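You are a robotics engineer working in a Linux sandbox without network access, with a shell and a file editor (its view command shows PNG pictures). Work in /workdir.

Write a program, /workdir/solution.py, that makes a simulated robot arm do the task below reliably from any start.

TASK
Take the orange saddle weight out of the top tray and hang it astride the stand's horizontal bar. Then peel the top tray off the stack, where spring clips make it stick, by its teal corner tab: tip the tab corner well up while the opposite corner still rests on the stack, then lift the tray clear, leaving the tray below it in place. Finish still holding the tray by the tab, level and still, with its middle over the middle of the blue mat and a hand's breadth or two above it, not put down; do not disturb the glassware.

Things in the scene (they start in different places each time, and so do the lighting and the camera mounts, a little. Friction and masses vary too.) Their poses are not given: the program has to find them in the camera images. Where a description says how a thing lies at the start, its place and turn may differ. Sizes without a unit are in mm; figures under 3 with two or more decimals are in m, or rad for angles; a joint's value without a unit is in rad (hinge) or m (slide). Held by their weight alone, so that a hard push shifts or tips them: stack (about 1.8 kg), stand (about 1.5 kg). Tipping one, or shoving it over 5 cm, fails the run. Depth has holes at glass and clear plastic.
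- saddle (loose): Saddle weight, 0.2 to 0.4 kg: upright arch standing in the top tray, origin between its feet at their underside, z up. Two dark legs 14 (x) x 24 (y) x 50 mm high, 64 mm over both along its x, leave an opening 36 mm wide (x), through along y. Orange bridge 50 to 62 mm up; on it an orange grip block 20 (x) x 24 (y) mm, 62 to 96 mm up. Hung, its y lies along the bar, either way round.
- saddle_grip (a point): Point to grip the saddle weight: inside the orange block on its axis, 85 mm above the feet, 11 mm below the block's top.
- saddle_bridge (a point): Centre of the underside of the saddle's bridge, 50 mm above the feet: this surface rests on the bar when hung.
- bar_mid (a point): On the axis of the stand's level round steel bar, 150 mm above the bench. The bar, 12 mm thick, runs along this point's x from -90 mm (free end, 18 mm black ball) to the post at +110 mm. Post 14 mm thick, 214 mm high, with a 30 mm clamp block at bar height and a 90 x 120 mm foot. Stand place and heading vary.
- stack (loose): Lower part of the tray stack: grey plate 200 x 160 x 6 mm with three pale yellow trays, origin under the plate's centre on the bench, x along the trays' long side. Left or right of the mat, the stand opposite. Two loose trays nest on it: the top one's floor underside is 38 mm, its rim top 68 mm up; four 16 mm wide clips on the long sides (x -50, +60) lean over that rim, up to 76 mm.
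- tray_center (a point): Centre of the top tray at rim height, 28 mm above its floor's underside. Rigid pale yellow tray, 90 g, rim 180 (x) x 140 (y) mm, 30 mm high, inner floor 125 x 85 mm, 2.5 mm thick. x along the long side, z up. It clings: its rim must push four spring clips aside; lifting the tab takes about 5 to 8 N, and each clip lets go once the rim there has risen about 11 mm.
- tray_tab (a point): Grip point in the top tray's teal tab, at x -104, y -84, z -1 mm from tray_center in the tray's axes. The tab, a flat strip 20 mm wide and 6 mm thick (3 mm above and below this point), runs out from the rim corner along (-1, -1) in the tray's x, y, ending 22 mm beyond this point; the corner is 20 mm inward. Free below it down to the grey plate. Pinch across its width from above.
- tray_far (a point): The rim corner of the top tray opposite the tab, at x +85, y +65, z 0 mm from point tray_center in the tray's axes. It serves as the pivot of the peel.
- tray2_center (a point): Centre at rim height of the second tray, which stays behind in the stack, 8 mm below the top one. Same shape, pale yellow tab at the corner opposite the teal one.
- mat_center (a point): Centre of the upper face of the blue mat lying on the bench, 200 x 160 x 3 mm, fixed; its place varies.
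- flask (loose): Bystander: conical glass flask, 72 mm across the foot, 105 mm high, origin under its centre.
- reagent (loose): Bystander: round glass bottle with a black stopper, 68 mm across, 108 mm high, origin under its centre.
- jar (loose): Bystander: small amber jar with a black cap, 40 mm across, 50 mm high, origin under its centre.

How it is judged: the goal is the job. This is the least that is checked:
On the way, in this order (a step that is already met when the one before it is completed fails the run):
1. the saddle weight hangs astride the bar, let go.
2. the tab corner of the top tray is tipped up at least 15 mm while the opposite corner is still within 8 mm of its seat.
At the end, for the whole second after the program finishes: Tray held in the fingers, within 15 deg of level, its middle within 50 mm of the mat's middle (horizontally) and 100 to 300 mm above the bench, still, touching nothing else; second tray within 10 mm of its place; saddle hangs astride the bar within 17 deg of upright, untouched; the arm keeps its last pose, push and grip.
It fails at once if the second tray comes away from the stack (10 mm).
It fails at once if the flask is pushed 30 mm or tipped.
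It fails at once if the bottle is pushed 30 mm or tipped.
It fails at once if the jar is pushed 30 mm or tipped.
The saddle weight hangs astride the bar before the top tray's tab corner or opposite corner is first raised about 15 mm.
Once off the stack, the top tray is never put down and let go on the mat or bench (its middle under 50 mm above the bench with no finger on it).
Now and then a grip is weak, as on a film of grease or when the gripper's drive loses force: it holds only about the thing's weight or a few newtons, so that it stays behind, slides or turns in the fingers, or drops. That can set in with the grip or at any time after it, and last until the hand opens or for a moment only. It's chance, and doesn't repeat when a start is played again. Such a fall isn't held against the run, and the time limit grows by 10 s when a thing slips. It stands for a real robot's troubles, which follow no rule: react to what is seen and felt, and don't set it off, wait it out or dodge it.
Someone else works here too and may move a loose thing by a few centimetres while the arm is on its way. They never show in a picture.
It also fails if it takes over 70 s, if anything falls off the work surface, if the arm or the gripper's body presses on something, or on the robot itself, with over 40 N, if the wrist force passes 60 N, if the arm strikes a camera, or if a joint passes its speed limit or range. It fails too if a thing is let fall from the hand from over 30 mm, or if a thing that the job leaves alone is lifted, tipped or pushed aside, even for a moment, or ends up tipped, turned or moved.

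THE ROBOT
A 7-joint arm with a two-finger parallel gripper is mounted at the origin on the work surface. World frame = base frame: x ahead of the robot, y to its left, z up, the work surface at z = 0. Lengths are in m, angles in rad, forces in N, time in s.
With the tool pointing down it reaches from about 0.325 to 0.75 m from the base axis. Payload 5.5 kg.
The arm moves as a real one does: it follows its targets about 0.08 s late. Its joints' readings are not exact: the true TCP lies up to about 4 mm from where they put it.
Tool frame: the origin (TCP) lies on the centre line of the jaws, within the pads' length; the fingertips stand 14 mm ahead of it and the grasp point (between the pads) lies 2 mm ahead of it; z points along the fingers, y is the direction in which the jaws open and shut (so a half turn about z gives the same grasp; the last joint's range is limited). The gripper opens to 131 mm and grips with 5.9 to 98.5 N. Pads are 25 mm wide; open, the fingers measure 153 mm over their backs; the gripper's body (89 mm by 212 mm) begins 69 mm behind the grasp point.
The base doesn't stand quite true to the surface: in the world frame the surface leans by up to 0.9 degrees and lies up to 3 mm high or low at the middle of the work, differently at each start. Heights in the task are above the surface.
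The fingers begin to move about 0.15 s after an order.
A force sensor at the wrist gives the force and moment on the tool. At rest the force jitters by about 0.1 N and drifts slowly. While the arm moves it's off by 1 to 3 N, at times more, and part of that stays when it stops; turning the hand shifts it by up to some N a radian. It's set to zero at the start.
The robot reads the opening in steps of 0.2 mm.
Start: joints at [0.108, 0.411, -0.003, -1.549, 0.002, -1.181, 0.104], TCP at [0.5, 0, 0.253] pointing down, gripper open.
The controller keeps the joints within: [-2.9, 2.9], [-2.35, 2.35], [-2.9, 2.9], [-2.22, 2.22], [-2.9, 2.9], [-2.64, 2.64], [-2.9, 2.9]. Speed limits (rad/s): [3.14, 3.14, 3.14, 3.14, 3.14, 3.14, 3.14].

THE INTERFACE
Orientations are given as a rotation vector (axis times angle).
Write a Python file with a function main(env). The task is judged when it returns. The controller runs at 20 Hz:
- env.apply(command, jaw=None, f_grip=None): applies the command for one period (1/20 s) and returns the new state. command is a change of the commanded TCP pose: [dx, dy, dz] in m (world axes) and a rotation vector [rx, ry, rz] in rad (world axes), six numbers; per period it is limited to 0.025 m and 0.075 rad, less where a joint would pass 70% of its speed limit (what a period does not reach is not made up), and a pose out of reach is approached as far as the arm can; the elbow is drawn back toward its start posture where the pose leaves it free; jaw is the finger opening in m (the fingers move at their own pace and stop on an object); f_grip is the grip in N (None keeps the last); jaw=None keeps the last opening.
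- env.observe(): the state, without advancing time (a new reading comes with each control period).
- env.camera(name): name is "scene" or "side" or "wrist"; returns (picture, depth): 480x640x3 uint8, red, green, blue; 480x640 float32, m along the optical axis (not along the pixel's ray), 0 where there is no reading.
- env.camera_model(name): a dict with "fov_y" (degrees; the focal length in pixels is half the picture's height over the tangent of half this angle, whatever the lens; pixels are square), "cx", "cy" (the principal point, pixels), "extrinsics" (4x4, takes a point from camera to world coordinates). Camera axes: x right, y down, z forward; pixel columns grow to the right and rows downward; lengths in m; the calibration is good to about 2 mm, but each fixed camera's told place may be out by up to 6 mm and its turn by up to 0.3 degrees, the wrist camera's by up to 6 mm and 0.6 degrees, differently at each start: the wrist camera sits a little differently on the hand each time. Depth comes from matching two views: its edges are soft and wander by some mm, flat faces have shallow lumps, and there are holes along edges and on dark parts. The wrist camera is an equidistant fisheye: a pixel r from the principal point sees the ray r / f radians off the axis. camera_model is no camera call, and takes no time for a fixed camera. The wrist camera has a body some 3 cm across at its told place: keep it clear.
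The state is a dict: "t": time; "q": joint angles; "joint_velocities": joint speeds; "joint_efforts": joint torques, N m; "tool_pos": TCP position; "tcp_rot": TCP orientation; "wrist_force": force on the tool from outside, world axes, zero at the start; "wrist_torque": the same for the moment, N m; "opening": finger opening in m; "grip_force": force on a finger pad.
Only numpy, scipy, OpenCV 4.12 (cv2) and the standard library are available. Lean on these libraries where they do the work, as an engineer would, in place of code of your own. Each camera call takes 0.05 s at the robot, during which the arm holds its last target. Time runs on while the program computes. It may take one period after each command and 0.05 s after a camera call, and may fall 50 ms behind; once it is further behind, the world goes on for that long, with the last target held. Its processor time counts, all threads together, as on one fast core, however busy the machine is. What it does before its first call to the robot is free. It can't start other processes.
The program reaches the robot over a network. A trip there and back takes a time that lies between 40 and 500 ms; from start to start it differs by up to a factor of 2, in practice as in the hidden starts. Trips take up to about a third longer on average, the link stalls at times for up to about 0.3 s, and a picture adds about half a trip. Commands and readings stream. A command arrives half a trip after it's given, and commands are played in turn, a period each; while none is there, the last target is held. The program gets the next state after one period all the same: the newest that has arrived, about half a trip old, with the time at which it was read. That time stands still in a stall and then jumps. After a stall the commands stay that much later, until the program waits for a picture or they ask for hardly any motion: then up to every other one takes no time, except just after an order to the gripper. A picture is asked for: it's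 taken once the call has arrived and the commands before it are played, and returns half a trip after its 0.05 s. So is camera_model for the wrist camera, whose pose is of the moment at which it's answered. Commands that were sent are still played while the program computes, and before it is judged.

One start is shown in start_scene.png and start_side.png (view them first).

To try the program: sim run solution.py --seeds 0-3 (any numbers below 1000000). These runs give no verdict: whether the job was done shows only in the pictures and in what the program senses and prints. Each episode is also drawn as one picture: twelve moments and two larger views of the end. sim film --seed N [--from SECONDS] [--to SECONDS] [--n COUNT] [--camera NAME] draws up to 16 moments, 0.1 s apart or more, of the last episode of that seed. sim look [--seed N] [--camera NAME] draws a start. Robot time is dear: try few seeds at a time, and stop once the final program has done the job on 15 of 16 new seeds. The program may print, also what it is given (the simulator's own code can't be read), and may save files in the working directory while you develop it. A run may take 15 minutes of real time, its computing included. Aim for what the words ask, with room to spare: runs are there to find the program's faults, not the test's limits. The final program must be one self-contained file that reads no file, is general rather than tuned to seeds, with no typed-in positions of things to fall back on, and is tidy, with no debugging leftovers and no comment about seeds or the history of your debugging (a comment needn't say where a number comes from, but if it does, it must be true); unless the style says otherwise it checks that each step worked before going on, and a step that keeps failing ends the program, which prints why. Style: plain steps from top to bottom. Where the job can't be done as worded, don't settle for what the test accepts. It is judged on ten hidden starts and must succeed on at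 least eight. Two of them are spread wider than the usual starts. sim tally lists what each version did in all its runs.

View /workdir/start_scene.png

View /workdir/start_side.png

```bash
cd /workdir; ls -la; sim --help; sim run --help; sim look --help; sim film --help; nproc; python3 -V
```

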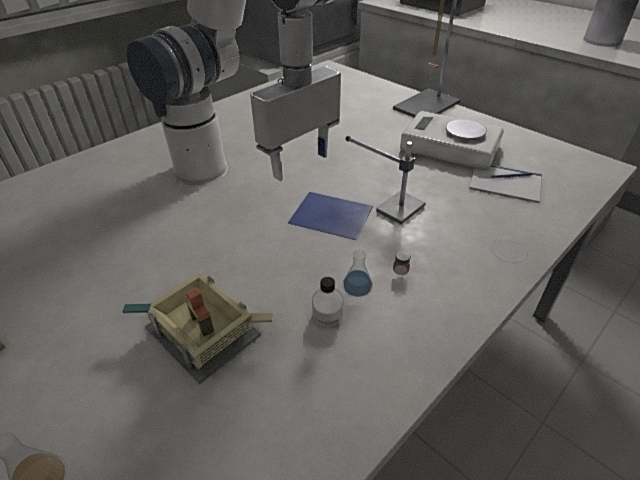

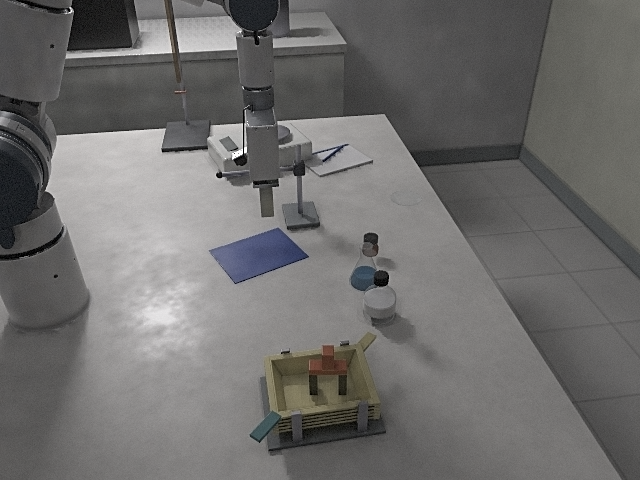

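```text
total 844
drwxr-xr-x  3 agent agent   4096 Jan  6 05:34 .
drwxr-xr-x 23 root  root    4096 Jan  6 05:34 ..
drwxr-xr-x  2 agent agent   4096 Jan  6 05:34 pics
-rw-r--r--  1 agent agent 427339 Jan  1  1970 start_scene.png
-rw-r--r--  1 agent agent 418567 Jan  1  1970 start_side.png
usage: sim [-h] {run,look,film,tally} ...

positional arguments:
  {run,look,film,tally}

options:
  -h, --help            show this help message and exit
usage: sim run [-h] [--seeds SEEDS] [--film] program

positional arguments:
  program

options:
  -h, --help     show this help message and exit
  --seeds SEEDS
  --film
usage: sim look [-h] [--seed SEED] [--camera CAMERA]

options:
  -h, --help       show this help message and exit
  --seed SEED
  --camera CAMERA
usage: sim film [-h] [--seed SEED] [--from START] [--to STOP] [--n N]
                [--camera CAMERA]

options:
  -h, --help       show this help message and exit
  --seed SEED
  --from START
  --to STOP
  --n N
  --camera CAMERA
4
Python 3.13.15
```

```bash
cd /workdir; for s in 1 2 3 4 5 6 7 8; do sim look --seed $s; done; sim look --seed 1 --camera wrist; ls pics; sim tally; python3 -c "import cv2,scipy,numpy;print(cv2.__version__,scipy.__version__)"; python3 -c "import matplotlib"
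```

```text
picture: /workdir/pics/look_1.png
picture: /workdir/pics/look_2.png
picture: /workdir/pics/look_3.png
picture: /workdir/pics/look_4.png
picture: /workdir/pics/look_5.png
picture: /workdir/pics/look_6.png
picture: /workdir/pics/look_7.png
picture: /workdir/pics/look_8.png
picture: /workdir/pics/look_9.png
look_1.png
look_2.png
look_3.png
look_4.png
look_5.png
look_6.png
look_7.png
look_8.png
look_9.png
no runs yet
4.12.0 1.16.1
Traceback (most recent call last):
  File "<string>", line 1, in <module>
    import matplotlib
ModuleNotFoundError: No module named 'matplotlib'
```

```bash
cd /workdir; python3 -c "
import cv2,numpy as np
im=[cv2.imread(f'pics/look_{i}.png') for i in range(1,10)]
print([i.shape for i in im])
cv2.imwrite('m.png',np.vstack([np.hstack(im[i*3:i*3+3]) for i in range(3)])) if len(set(i.shape for i in im))==1 else None"
```

View /workdir/m.png

```text
[(480, 640, 3), (480, 640, 3), (480, 640, 3), (480, 640, 3), (480, 640, 3), (480, 640, 3), (480, 640, 3), (480, 640, 3), (480, 640, 3)]
```

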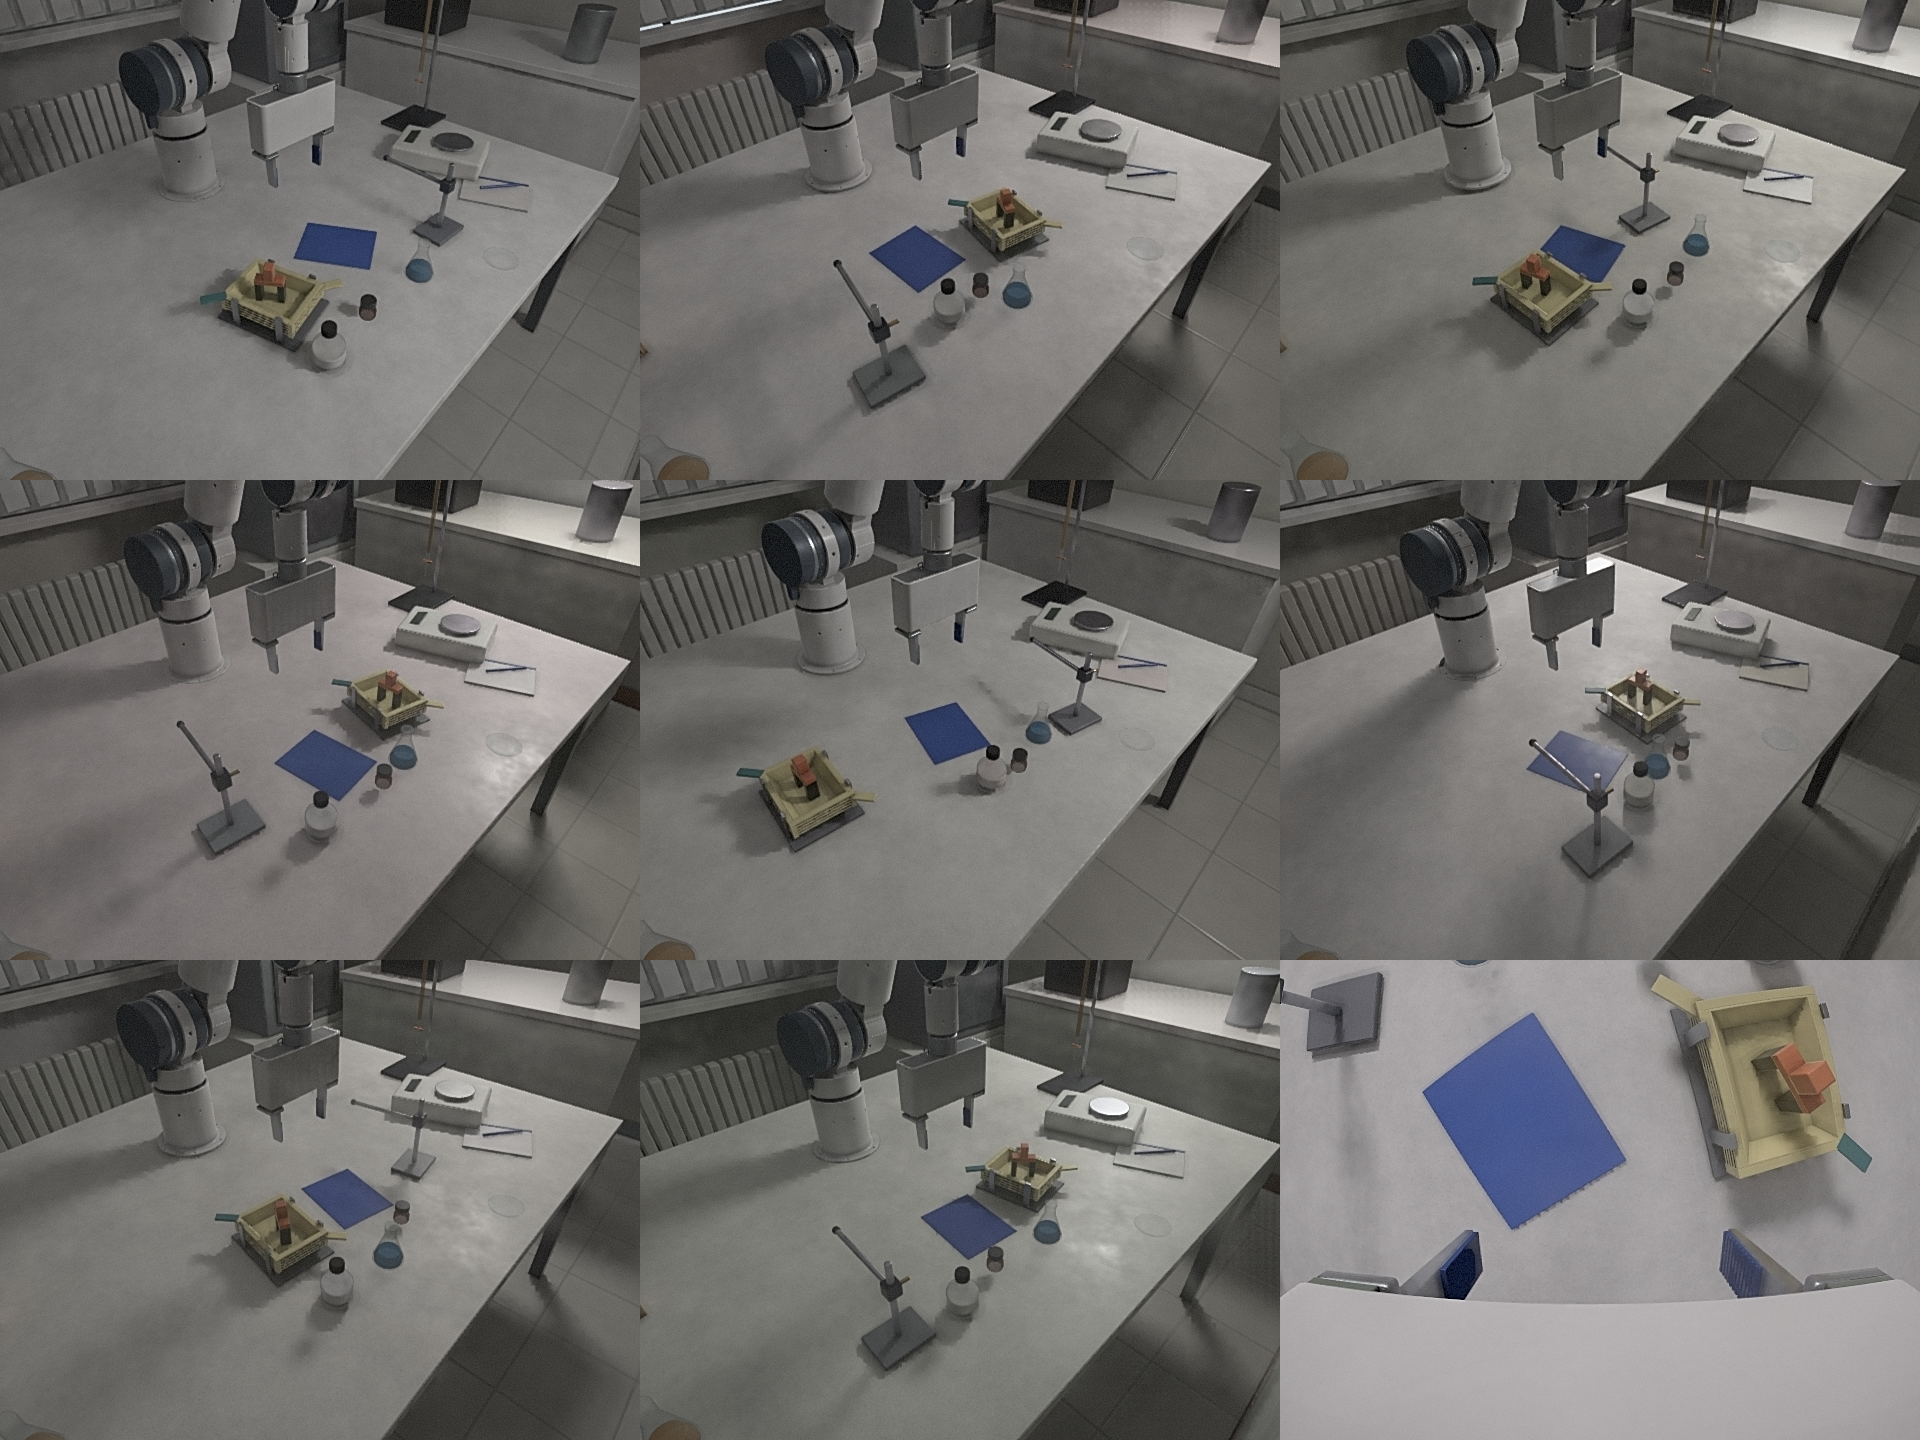

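```bash
cd /workdir; mkdir -p d; cat > grab.py <<'E'
import numpy as np, pickle, time, os
def main(env):
    s=env.observe(); print(s)
    out={'s':s}
    for n in ('scene','side','wrist'):
        im,d=env.camera(n); t1=env.observe()['t']; m=env.camera_model(n); out[n]=(im,d,m); print(n,t1,env.observe()['t'],m)
    for i in range(6):
        s=env.apply(np.zeros(6)); print(s['t'],s['wrist_force'])
    k=len([f for f in os.listdir('/workdir/d') if f.startswith('g')])
    pickle.dump(out,open(f'/workdir/d/g{k}.pkl','wb'))
E
sim run grab.py --seeds 1-2; ls d
```

```text
seed 1: ran (2.26 s)
  peaks (forces smoothed over 0.04 s; joint_speed as a share of its limit): {'wrist_N': 0.12, 'joint_speed': 0.0}
  printed:
    {'t': 0.0, 'q': array([ 0.10770669,  0.41149768, -0.00215019, -1.5558874 ,  0.00275427,
           -1.18107414,  0.10388385]), 'joint_velocities': array([-0.00240074, -0.00084985,  0.00351596,  0.00223451,  0.00210433,
            0.00266715,  0.00128607]), 'joint_efforts': array([-3.48824069e-01, -8.29539778e+01, -4.75217044e+00,  2.21112993e+01,
           -1.85288113e+00,  2.49395869e-02,  5.70624115e-02]), 'tool_pos': array([0.49662591, 0.00077033, 0.25010452]), 'tcp_rot': array([-3.14061652e+00, -1.24683326e-03,  1.09981365e-02]), 'wrist_force': array([0., 0., 0.]), 'wrist_torque': array([ 0.00402869, -0.00921745,  0.00272708]), 'grip_force': 0.0, 'opening': 0.131138}
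    scene 0.1333 0.1333 {'fov_y': 55.883962726283286, 'cx': 320.40033225297685, 'cy': 232.2940434875341, 'extrinsics': array([[ 0.72957895,  0.4143453 , -0.54408872,  1.17017585],
           [ 0.68389384, -0.44428113,  0.57870847, -0.63321079],
           [-0.00194321, -0.79431244, -0.60750635,  0.76566107],
           [ 0.        ,  0.        ,  0.        ,  1.        ]])}
    side 0.3 0.3 {'fov_y': 46.55246250962399, 'cx': 315.4885214316927, 'cy': 239.59712763282678, 'extrinsics': array([[ 0.9920324 , -0.09849627,  0.07855059,  0.49087769],
           [-0.12086254, -0.5681187 ,  0.81402297, -0.99706021],
           [-0.03555217, -0.81703098, -0.57549667,  0.8061352 ],
           [ 0.        ,  0.        ,  0.        ,  1.        ]])}
    wrist 0.4833 0.5667 {'fov_y': 65.70646984690485, 'cx': 318.6313148214067, 'cy': 235.1198207624265, 'extrinsics': array([[ 3.00896056e-06, -9.66543441e-01, -2.56502977e-01,
             5.72450417e-01],
           [-9.99999179e-01, -3.31542598e-04,  1.23757380e-03,
             4.81552017e-03],
           [-1.28121051e-03,  2.56502763e-01, -9.66542648e-01,
             4.18874776e-01],
           [ 0.00000000e+00,  0.00000000e+00,  0.00000000e+00,
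             1.00000000e+00]])}
    0.6167 [-0.0361115  -0.07515931  0.03216779]
    0.675 [-0.13168401 -0.05064017 -0.0432318 ]
    0.7167 [-0.05281695 -0.09622454  0.03050784]
    0.775 [-0.05366768 -0.04224512 -0.11213751]
    0.825 [-0.04972453 -0.10724566 -0.01553523]
    0.8667 [-0.00016259 -0.08096455  0.0475577 ]
seed 2: ran (2.18 s)
  peaks (forces smoothed over 0.04 s; joint_speed as a share of its limit): {'wrist_N': 0.12, 'joint_speed': 0.0}
  printed:
    {'t': 0.0, 'q': array([ 0.1077933 ,  0.41149909, -0.00202324, -1.55580863,  0.00272872,
           -1.18099946,  0.10390837]), 'joint_velocities': array([ 0.00244365,  0.00022104,  0.00196353, -0.00207291,  0.00137256,
            0.00013325,  0.00045817]), 'joint_efforts': array([-5.58258693e-01, -8.41391976e+01, -5.27175116e+00,  2.18749037e+01,
           -1.91318936e+00, -5.57208823e-02, -9.83608718e-03]), 'tool_pos': array([0.49670755, 0.00087643, 0.25012182]), 'tcp_rot': array([-3.14057505e+00, -1.54277732e-03,  1.07653923e-02]), 'wrist_force': array([0., 0., 0.]), 'wrist_torque': array([ 0.00101461,  0.00529329, -0.00288292]), 'grip_force': 0.0, 'opening': 0.131138}
    scene 0.125 0.125 {'fov_y': 55.883962726283286, 'cx': 320.40033225297685, 'cy': 232.2940434875341, 'extrinsics': array([[ 0.71434076,  0.44101141, -0.54334723,  1.1750445 ],
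           [ 0.69973396, -0.46064098,  0.54606069, -0.61453559],
           [-0.00946901, -0.77027192, -0.63764528,  0.79147228],
           [ 0.        ,  0.        ,  0.        ,  1.        ]])}
    side 0.2667 0.2667 {'fov_y': 46.55246250962399, 'cx': 315.4885214316927, 'cy': 239.59712763282678, 'extrinsics': array([[ 0.99334484, -0.05620584,  0.10053329,  0.47498526],
           [-0.11443126, -0.58084889,  0.80592807, -1.0023282 ],
           [ 0.01309679, -0.81206864, -0.58341495,  0.81493939],
           [ 0.        ,  0.        ,  0.        ,  1.        ]])}
    wrist 0.4333 0.5083 {'fov_y': 65.70646984690485, 'cx': 318.6313148214067, 'cy': 235.1198207624265, 'extrinsics': array([[ 1.55806596e-04, -9.66565885e-01, -2.56418342e-01,
             5.72496222e-01],
           [-9.99999072e-01, -4.97724670e-04,  1.26854122e-03,
             4.89954343e-03],
           [-1.35375440e-03,  2.56417906e-01, -9.66565065e-01,
             4.18883440e-01],
           [ 0.00000000e+00,  0.00000000e+00,  0.00000000e+00,
             1.00000000e+00]])}
    0.5583 [ 0.05747011 -0.21918313 -0.02586417]
    0.6083 [-0.02197874 -0.16789391 -0.10985326]
    0.6583 [ 0.10105712 -0.07268354 -0.03381568]
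    0.7 [ 0.08745058 -0.04389542 -0.01773249]
    0.7583 [-0.00511847 -0.13948044 -0.00937143]
    0.8083 [ 0.05272106 -0.04302405  0.12723286]
seed 1 drawn, picture: /workdir/pics/film_2_1.png
seed 2 drawn, picture: /workdir/pics/film_2_2.png
2 run
g0.pkl
g1.pkl
```

```bash
cd /workdir; cat > viz.py <<'E'
import numpy as np,cv2,pickle
from scipy.spatial.transform import Rotation as R
def cloud(d,m,fish):
    f=240/np.tan(np.radians(m['fov_y'])/2)
    v,u=np.mgrid[:480,:640]
    x=(u-m['cx'])/f;y=(v-m['cy'])/f
    if fish:
        r=np.hypot(x,y)+1e-9;k=np.tan(r)/r;x=x*k;y=y*k
    P=np.dstack([x*d,y*d,d]);E=m['extrinsics']
    return P@E[:3,:3].T+E[:3,3]
def hmap(P,d,lo=-.02,hi=.2):
    h=cv2.applyColorMap(np.uint8(np.clip((P[...,2]-lo)/(hi-lo),0,1)*255),cv2.COLORMAP_TURBO);h[d==0]=0;return h
E
python3 -c "
from viz import *
for k in (0,1):
  o=pickle.load(open(f'd/g{k}.pkl','rb'));a=[];b=[]
  s=o['s'];T=np.eye(4);T[:3,:3]=R.from_rotvec(s['tcp_rot']).as_matrix();T[:3,3]=s['tool_pos']
  print(np.linalg.inv(T)@o['wrist'][2]['extrinsics'])
  for n in ('scene','side','wrist'):
    im,d,m=o[n];P=cloud(d,m,n=='wrist');a.append(im[...,::-1]);b.append(hmap(P,d))
  cv2.imwrite(f'm{k}.png',np.vstack([np.hstack(a),np.hstack(b)]))
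"
```

View /workdir/m0.png

View /workdir/m1.png

```text
[[-8.20808465e-04 -9.68300967e-01 -2.49785034e-01  7.46339378e-02]
 [ 9.99999599e-01 -7.05552792e-04 -5.50956485e-04 -4.11803555e-03]
 [ 3.57255169e-04 -2.49785386e-01  9.68301158e-01 -1.69273184e-01]
 [ 0.00000000e+00  0.00000000e+00  0.00000000e+00  1.00000000e+00]]
[[-7.85363060e-04 -9.68316070e-01 -2.49726593e-01  7.46438917e-02]
 [ 9.99999638e-01 -6.78739114e-04 -5.13076252e-04 -4.14715420e-03]
 [ 3.27320774e-04 -2.49726905e-01  9.68316253e-01 -1.69293268e-01]
 [ 0.00000000e+00  0.00000000e+00  0.00000000e+00  1.00000000e+00]]
```

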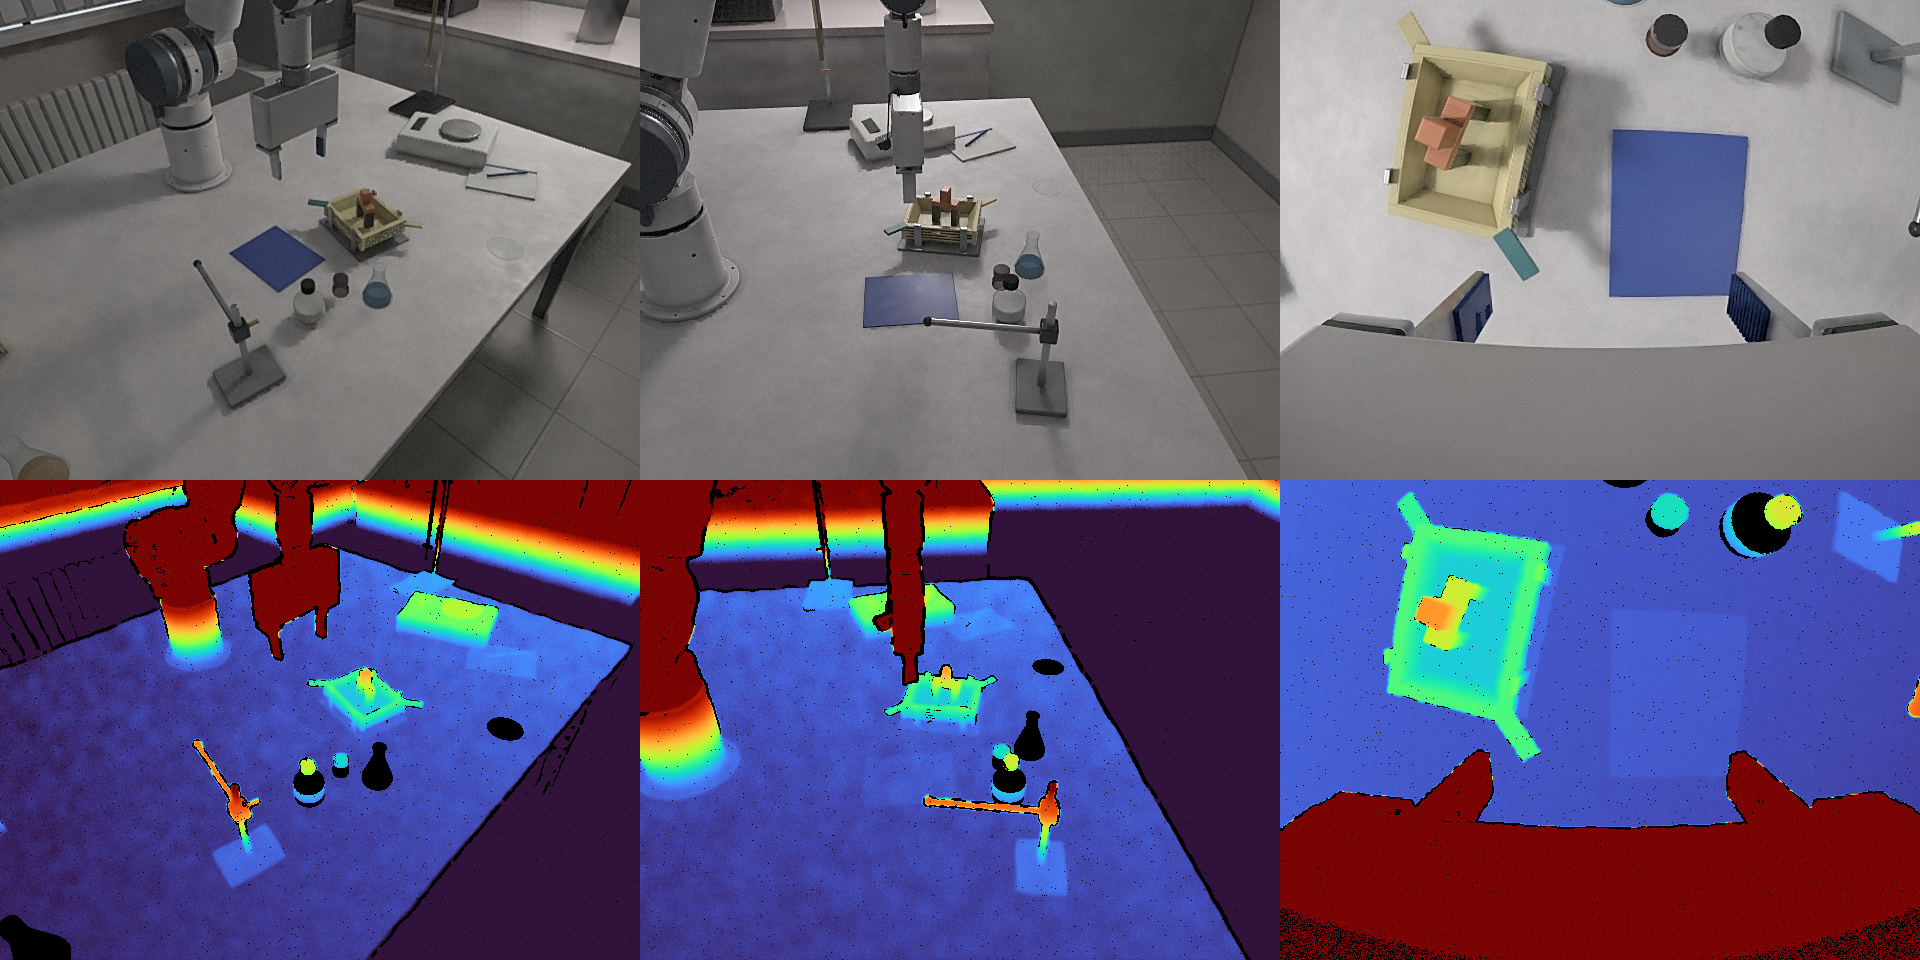

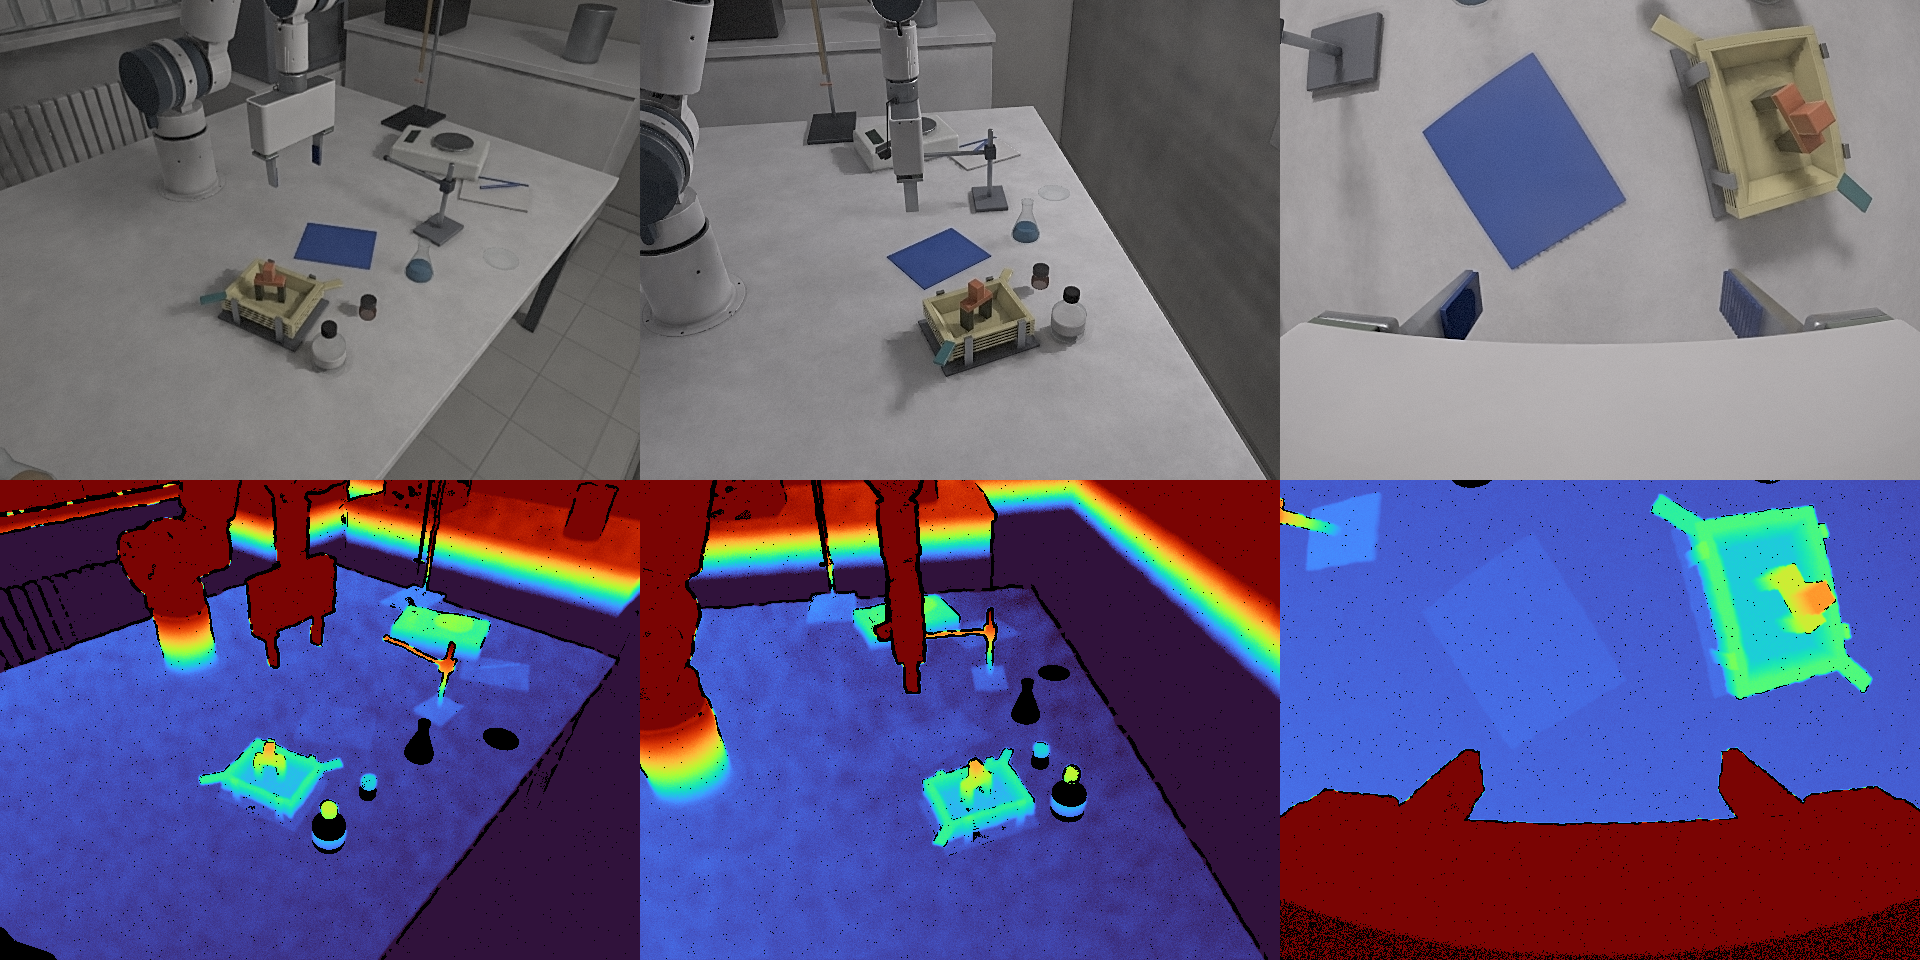

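```bash
cd /workdir; cat > a.py <<'E'
from viz import *
rows=[]
for k in (0,1):
  o=pickle.load(open(f'd/g{k}.pkl','rb'))
  s=o['s'];T=np.eye(4);T[:3,:3]=R.from_rotvec(s['tcp_rot']).as_matrix();T[:3,3]=s['tool_pos']
  for n in ('scene','side','wrist'):
    im,d,m=o[n];P=cloud(d,m,n=='wrist')
    k_=(d>0)&(abs(P[...,2])<.015)&(P[...,0]>.3)&(P[...,0]<.75)&(abs(P[...,1])<.4);Q=P[k_]
    for it in range(4):
      A=np.c_[Q[:,0]-.5,Q[:,1],np.ones(len(Q))];c=np.linalg.lstsq(A,Q[:,2],rcond=None)[0];r=Q[:,2]-A@c;Q=Q[abs(r)<2*r.std()]
    print(k,n,c.round(4),r.std())
    h=P[...,2]-(c[0]*(P[...,0]-.5)+c[1]*P[...,1]+c[2])
    hsv=cv2.cvtColor(cv2.GaussianBlur(im,(3,3),0),cv2.COLOR_RGB2HSV)
    for nm,(a,b) in dict(orange=(0,14),yellow=(18,34),teal=(78,100),blue=(104,125)).items():
      mk=(hsv[...,0]>=a)&(hsv[...,0]<=b)&(hsv[...,1]>60)&(hsv[...,2]>35)&(d>0)&(h<.16)&(h>-.01)&(P[...,0]>.25)&(abs(P[...,1])<.45)
      print('   ',nm,mk.sum(),np.percentile(hsv[mk],[10,50,90],axis=0).T.tolist(),np.median(P[mk],0).round(4),np.percentile(h[mk],[10,50,90]).round(4))
  Pt=(P-T[:3,3])@T[:3,:3]
  mk=(d>0)&(Pt[...,2]>-.06)&(Pt[...,2]<.03)&(abs(Pt[...,0])<.03)
  Q=Pt[mk];C=im[mk][:,::-1]
  a=np.zeros((450,900,3),np.uint8);b=np.zeros((450,450,3),np.uint8)
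  for q,c in zip(Q,C):
    cv2.circle(a,(int(450+q[1]*5000),int(300+q[2]*5000)),1,[int(x)+60 for x in c],-1)
    cv2.circle(b,(int(225+q[0]*5000),int(300+q[2]*5000)),1,[int(x)+60 for x in c],-1)
  for y in(-.0655,.0655): cv2.line(a,(int(450+y*5000),0),(int(450+y*5000),450),(0,0,255))
  for x in(-.0125,.0125): cv2.line(b,(int(225+x*5000),0),(int(225+x*5000),450),(0,0,255))
  r=np.hstack([a,b]);cv2.line(r,(0,370),(1350,370),(0,255,0))
  z=cv2.resize(im[250:360,100:550,::-1],None,fx=3,fy=3)
  rows+= [r,z]
cv2.imwrite('m.png',np.vstack(rows))
E
python3 a.py
```

View /workdir/m.png

```text
0 scene [ 0.0038  0.0155 -0.0032] 0.001795723206153481
    orange 270 [[10.0, 11.0, 14.0], [99.0, 118.0, 138.1], [70.0, 87.0, 122.1]] [0.5915 0.1381 0.1078] [0.0913 0.1084 0.133 ]
    yellow 1621 [[21.0, 23.0, 24.0], [63.0, 75.0, 96.0], [65.0, 89.0, 128.0]] [0.5948 0.1452 0.0529] [0.0392 0.0535 0.0662]
    teal 33 [[90.0, 90.0, 92.0], [62.0, 65.0, 68.0], [64.2, 71.0, 76.8]] [0.4606 0.0934 0.0652] [0.0633 0.0671 0.0684]
    blue 3188 [[113.0, 113.0, 114.0], [108.0, 122.0, 125.0], [82.0, 95.0, 97.0]] [ 0.4899 -0.0861 -0.0024] [-0.0001  0.0022  0.0048]
0 side [ 0.006   0.0141 -0.    ] 0.0018978190988554117
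    orange 238 [[8.0, 10.0, 13.0], [78.7, 121.0, 129.0], [70.0, 80.0, 102.0]] [0.5896 0.1328 0.1055] [0.0915 0.103  0.1267]
    yellow 1230 [[21.0, 22.0, 23.0], [65.0, 78.0, 93.0], [46.0, 71.0, 114.0]] [0.5782 0.1473 0.056 ] [0.0398 0.0536 0.067 ]
Traceback (most recent call last):
  File "/workdir/a.py", line 16, in <module>
    print('   ',nm,mk.sum(),np.percentile(hsv[mk],[10,50,90],axis=0).T.tolist(),np.median(P[mk],0).round(4),np.percentile(h[mk],[10,50,90]).round(4))
                            ~~~~~~~~~~~~~^^^^^^^^^^^^^^^^^^^^^^^^^^^
IndexError: index 0 is out of bounds for axis 0 with size 0
```

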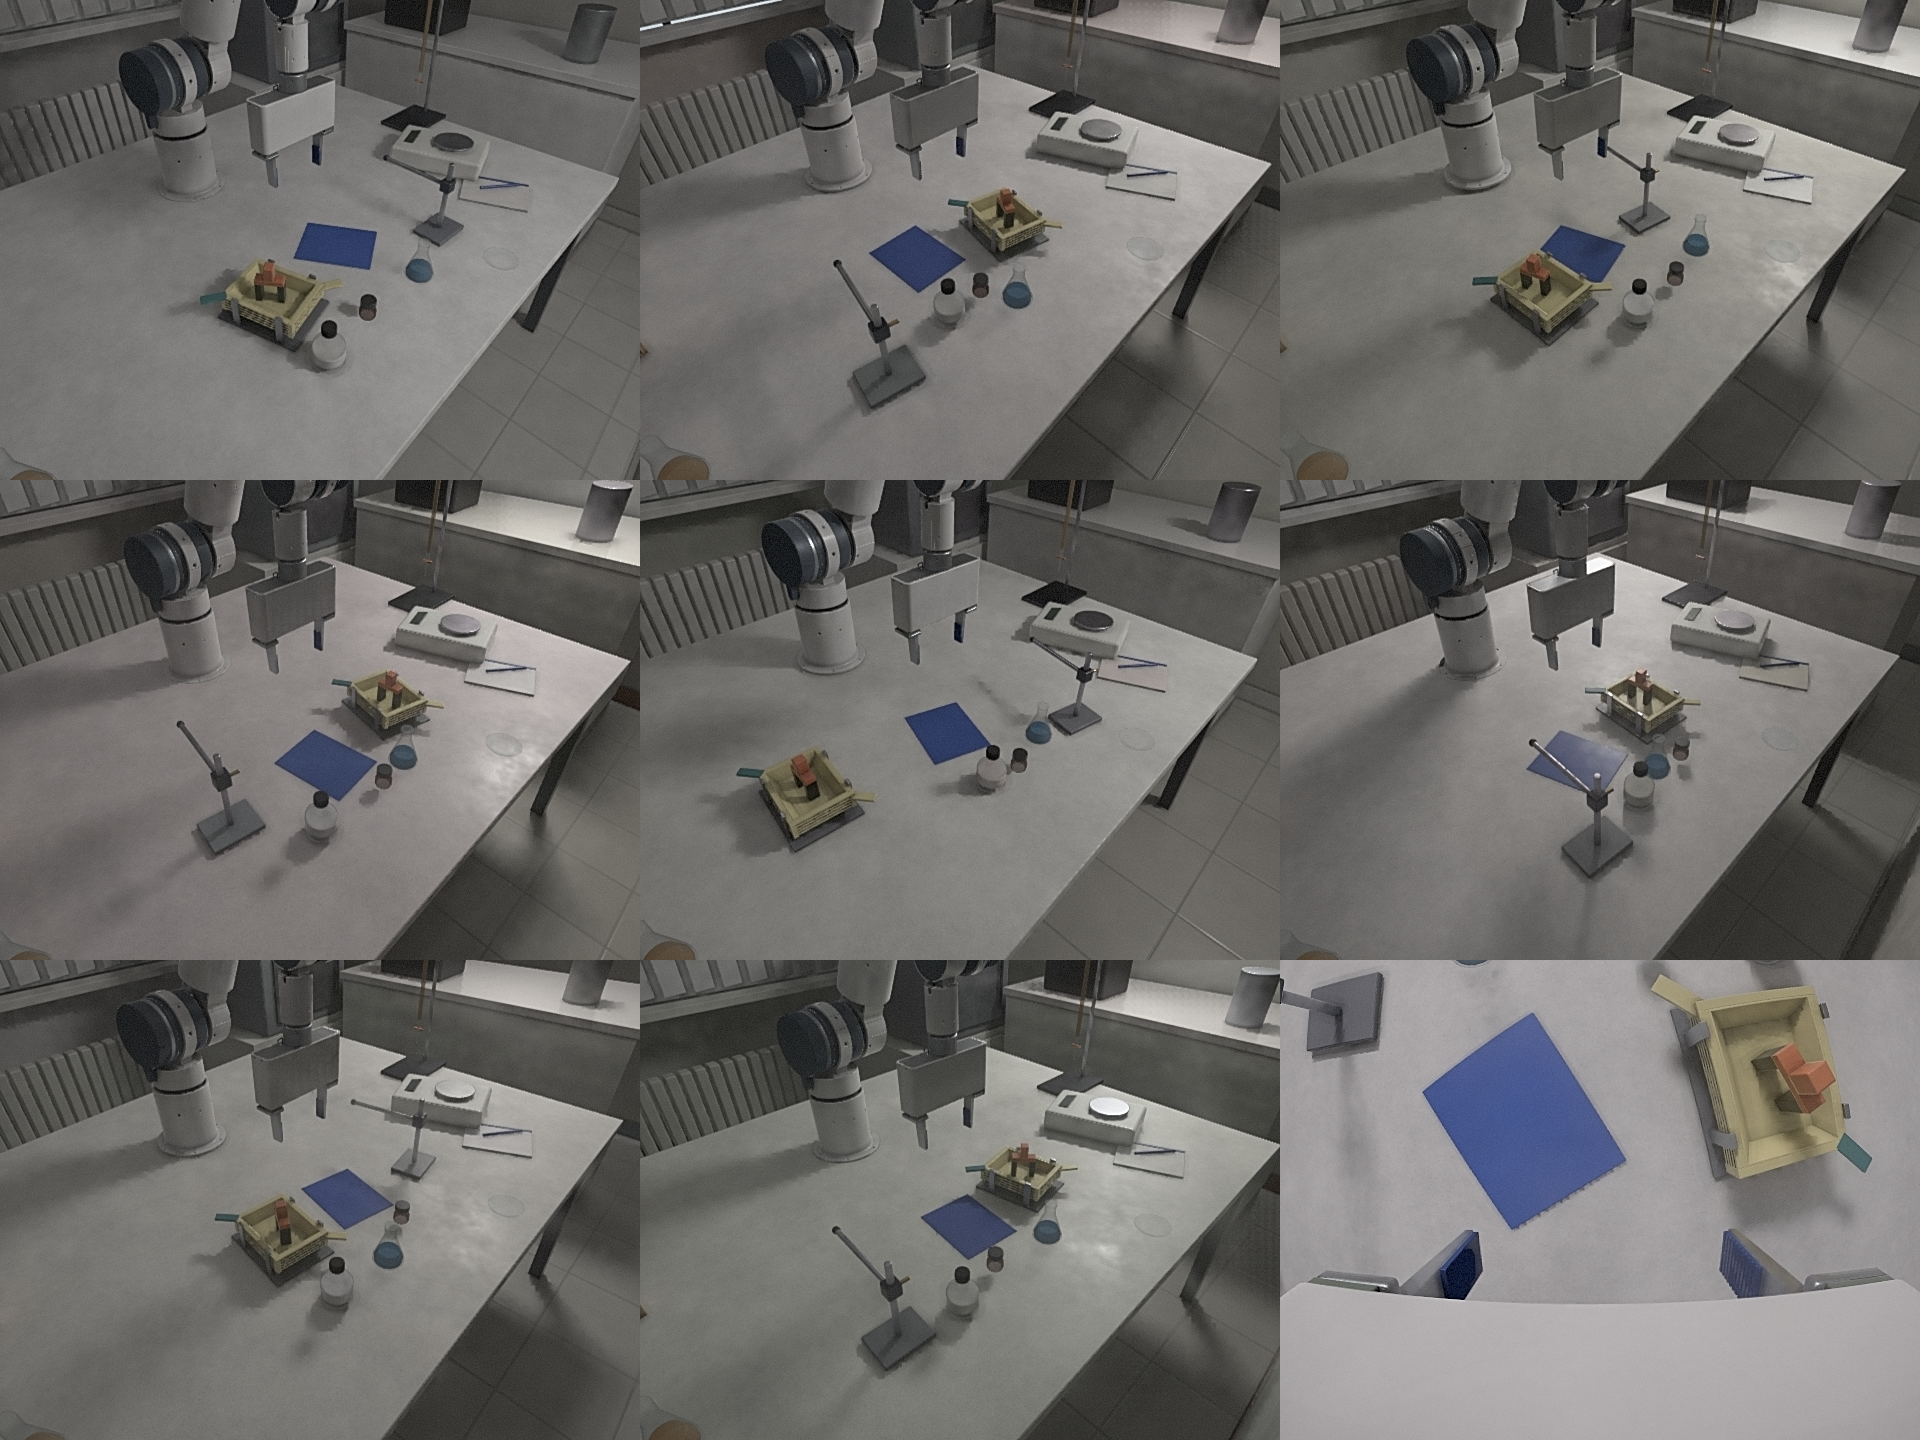

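```bash
cd /workdir; sed -i 's/hsv\[...,1\]>60/hsv[...,1]>40/; s/^      print(.   .,nm/      if mk.any(): print("   ",nm/' a.py; python3 a.py
```

View /workdir/m.png

```text
0 scene [ 0.0038  0.0155 -0.0032] 0.001795723206153481
    orange 276 [[10.0, 11.0, 14.0], [97.0, 117.0, 138.0], [70.0, 87.0, 123.5]] [0.5915 0.1381 0.107 ] [0.0891 0.1076 0.133 ]
    yellow 2470 [[22.0, 23.0, 24.0], [49.0, 67.0, 93.0], [65.0, 94.0, 138.0]] [0.6061 0.1416 0.053 ] [0.038  0.0536 0.0672]
    teal 70 [[86.9, 90.0, 92.0], [44.9, 59.5, 67.0], [62.0, 71.0, 77.1]] [0.4611 0.0954 0.0646] [0.0558 0.0665 0.0697]
    blue 3310 [[113.0, 113.0, 114.0], [97.90000000000003, 121.0, 125.0], [82.0, 95.0, 97.0]] [ 0.4901 -0.0858 -0.0024] [-0.0001  0.0022  0.0048]
0 side [ 0.006   0.0141 -0.    ] 0.0018978190988554117
    orange 303 [[8.0, 10.0, 13.0], [46.0, 116.0, 129.0], [71.0, 82.0, 184.0]] [0.5918 0.134  0.1049] [0.0922 0.1026 0.1277]
    yellow 1984 [[20.0, 22.0, 23.0], [44.0, 68.0, 91.0], [49.0, 78.0, 145.0]] [0.5887 0.1349 0.0551] [0.0361 0.0527 0.067 ]
    blue 3302 [[116.0, 117.0, 119.0], [44.0, 62.0, 80.0], [109.0, 122.0, 139.0]] [ 0.4625 -0.1063  0.0009] [-0.0002  0.0024  0.0052]
0 wrist [0.0052 0.0094 0.0004] 0.0009531956969858806
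    orange 2326 [[9.0, 10.0, 13.0], [108.0, 116.0, 137.0], [119.0, 177.0, 192.0]] [0.5835 0.1355 0.1059] [0.1003 0.1038 0.1369]
    yellow 21181 [[22.0, 23.0, 24.0], [59.0, 70.0, 95.0], [103.0, 167.0, 195.0]] [0.5778 0.1374 0.0593] [0.0402 0.0571 0.0683]
    teal 1007 [[92.0, 92.0, 93.0], [61.0, 84.0, 91.0], [114.0, 125.0, 130.0]] [0.4603 0.0888 0.069 ] [0.0663 0.068  0.069 ]
    blue 21695 [[113.0, 114.0, 114.0], [116.0, 128.0, 134.0], [140.0, 150.0, 153.0]] [ 0.4908 -0.0827  0.0024] [0.0018 0.0029 0.004 ]
1 scene [-0.0113  0.0023 -0.0029] 0.0017009946195087617
    orange 467 [[9.0, 10.0, 13.0], [102.6, 123.0, 134.0], [79.6, 96.0, 122.0]] [ 0.6077 -0.1929  0.0996] [0.0928 0.1041 0.1348]
    yellow 4067 [[23.0, 24.0, 25.0], [52.0, 67.0, 82.0], [63.0, 110.0, 134.0]] [ 0.6256 -0.191   0.0495] [0.039  0.054  0.0678]
    teal 177 [[89.6, 91.0, 92.0], [47.0, 67.0, 78.4], [72.0, 75.0, 79.0]] [ 0.5284 -0.2905  0.0631] [0.0615 0.0671 0.0691]
    blue 2894 [[112.0, 112.0, 113.0], [93.0, 136.0, 140.0], [90.0, 101.0, 105.0]] [ 0.5554  0.0843 -0.0007] [-0.      0.0026  0.0051]
1 side [-0.0134 -0.0008 -0.0039] 0.0018265739263244871
    orange 563 [[9.0, 10.0, 13.0], [107.2, 126.0, 141.0], [75.0, 103.0, 134.0]] [ 0.6011 -0.1974  0.0974] [0.0889 0.1023 0.1326]
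    yellow 4564 [[23.0, 24.0, 24.0], [52.0, 67.0, 83.0], [61.0, 103.5, 150.0]] [ 0.6093 -0.1928  0.0501] [0.039  0.0556 0.0682]
    teal 262 [[90.0, 93.0, 94.0], [50.1, 77.0, 91.0], [73.0, 90.0, 95.0]] [ 0.5279 -0.2924  0.0629] [0.056  0.067  0.0693]
    blue 3442 [[112.0, 112.0, 113.0], [103.0, 140.0, 145.0], [108.0, 122.0, 127.0]] [ 0.5496  0.0778 -0.0017] [0.0002 0.0029 0.0056]
1 wrist [-0.0119  0.0054  0.0041] 0.0008632416075938696
    orange 2239 [[9.0, 10.0, 13.0], [109.0, 123.0, 133.0], [106.0, 139.0, 159.0]] [ 0.6017 -0.1759  0.1062] [0.0983 0.1042 0.1365]
    yellow 19620 [[22.0, 23.0, 24.0], [57.0, 72.0, 81.0], [94.0, 139.0, 161.0]] [ 0.6062 -0.1642  0.0581] [0.0401 0.0562 0.0683]
    teal 524 [[91.0, 92.0, 93.0], [48.0, 61.0, 64.0], [98.0, 104.0, 106.0]] [ 0.5295 -0.2818  0.0701] [0.0666 0.0679 0.0689]
    blue 23755 [[113.0, 113.0, 114.0], [111.0, 124.0, 131.0], [139.0, 143.0, 146.0]] [0.5476 0.0913 0.007 ] [0.0019 0.003  0.0041]
```

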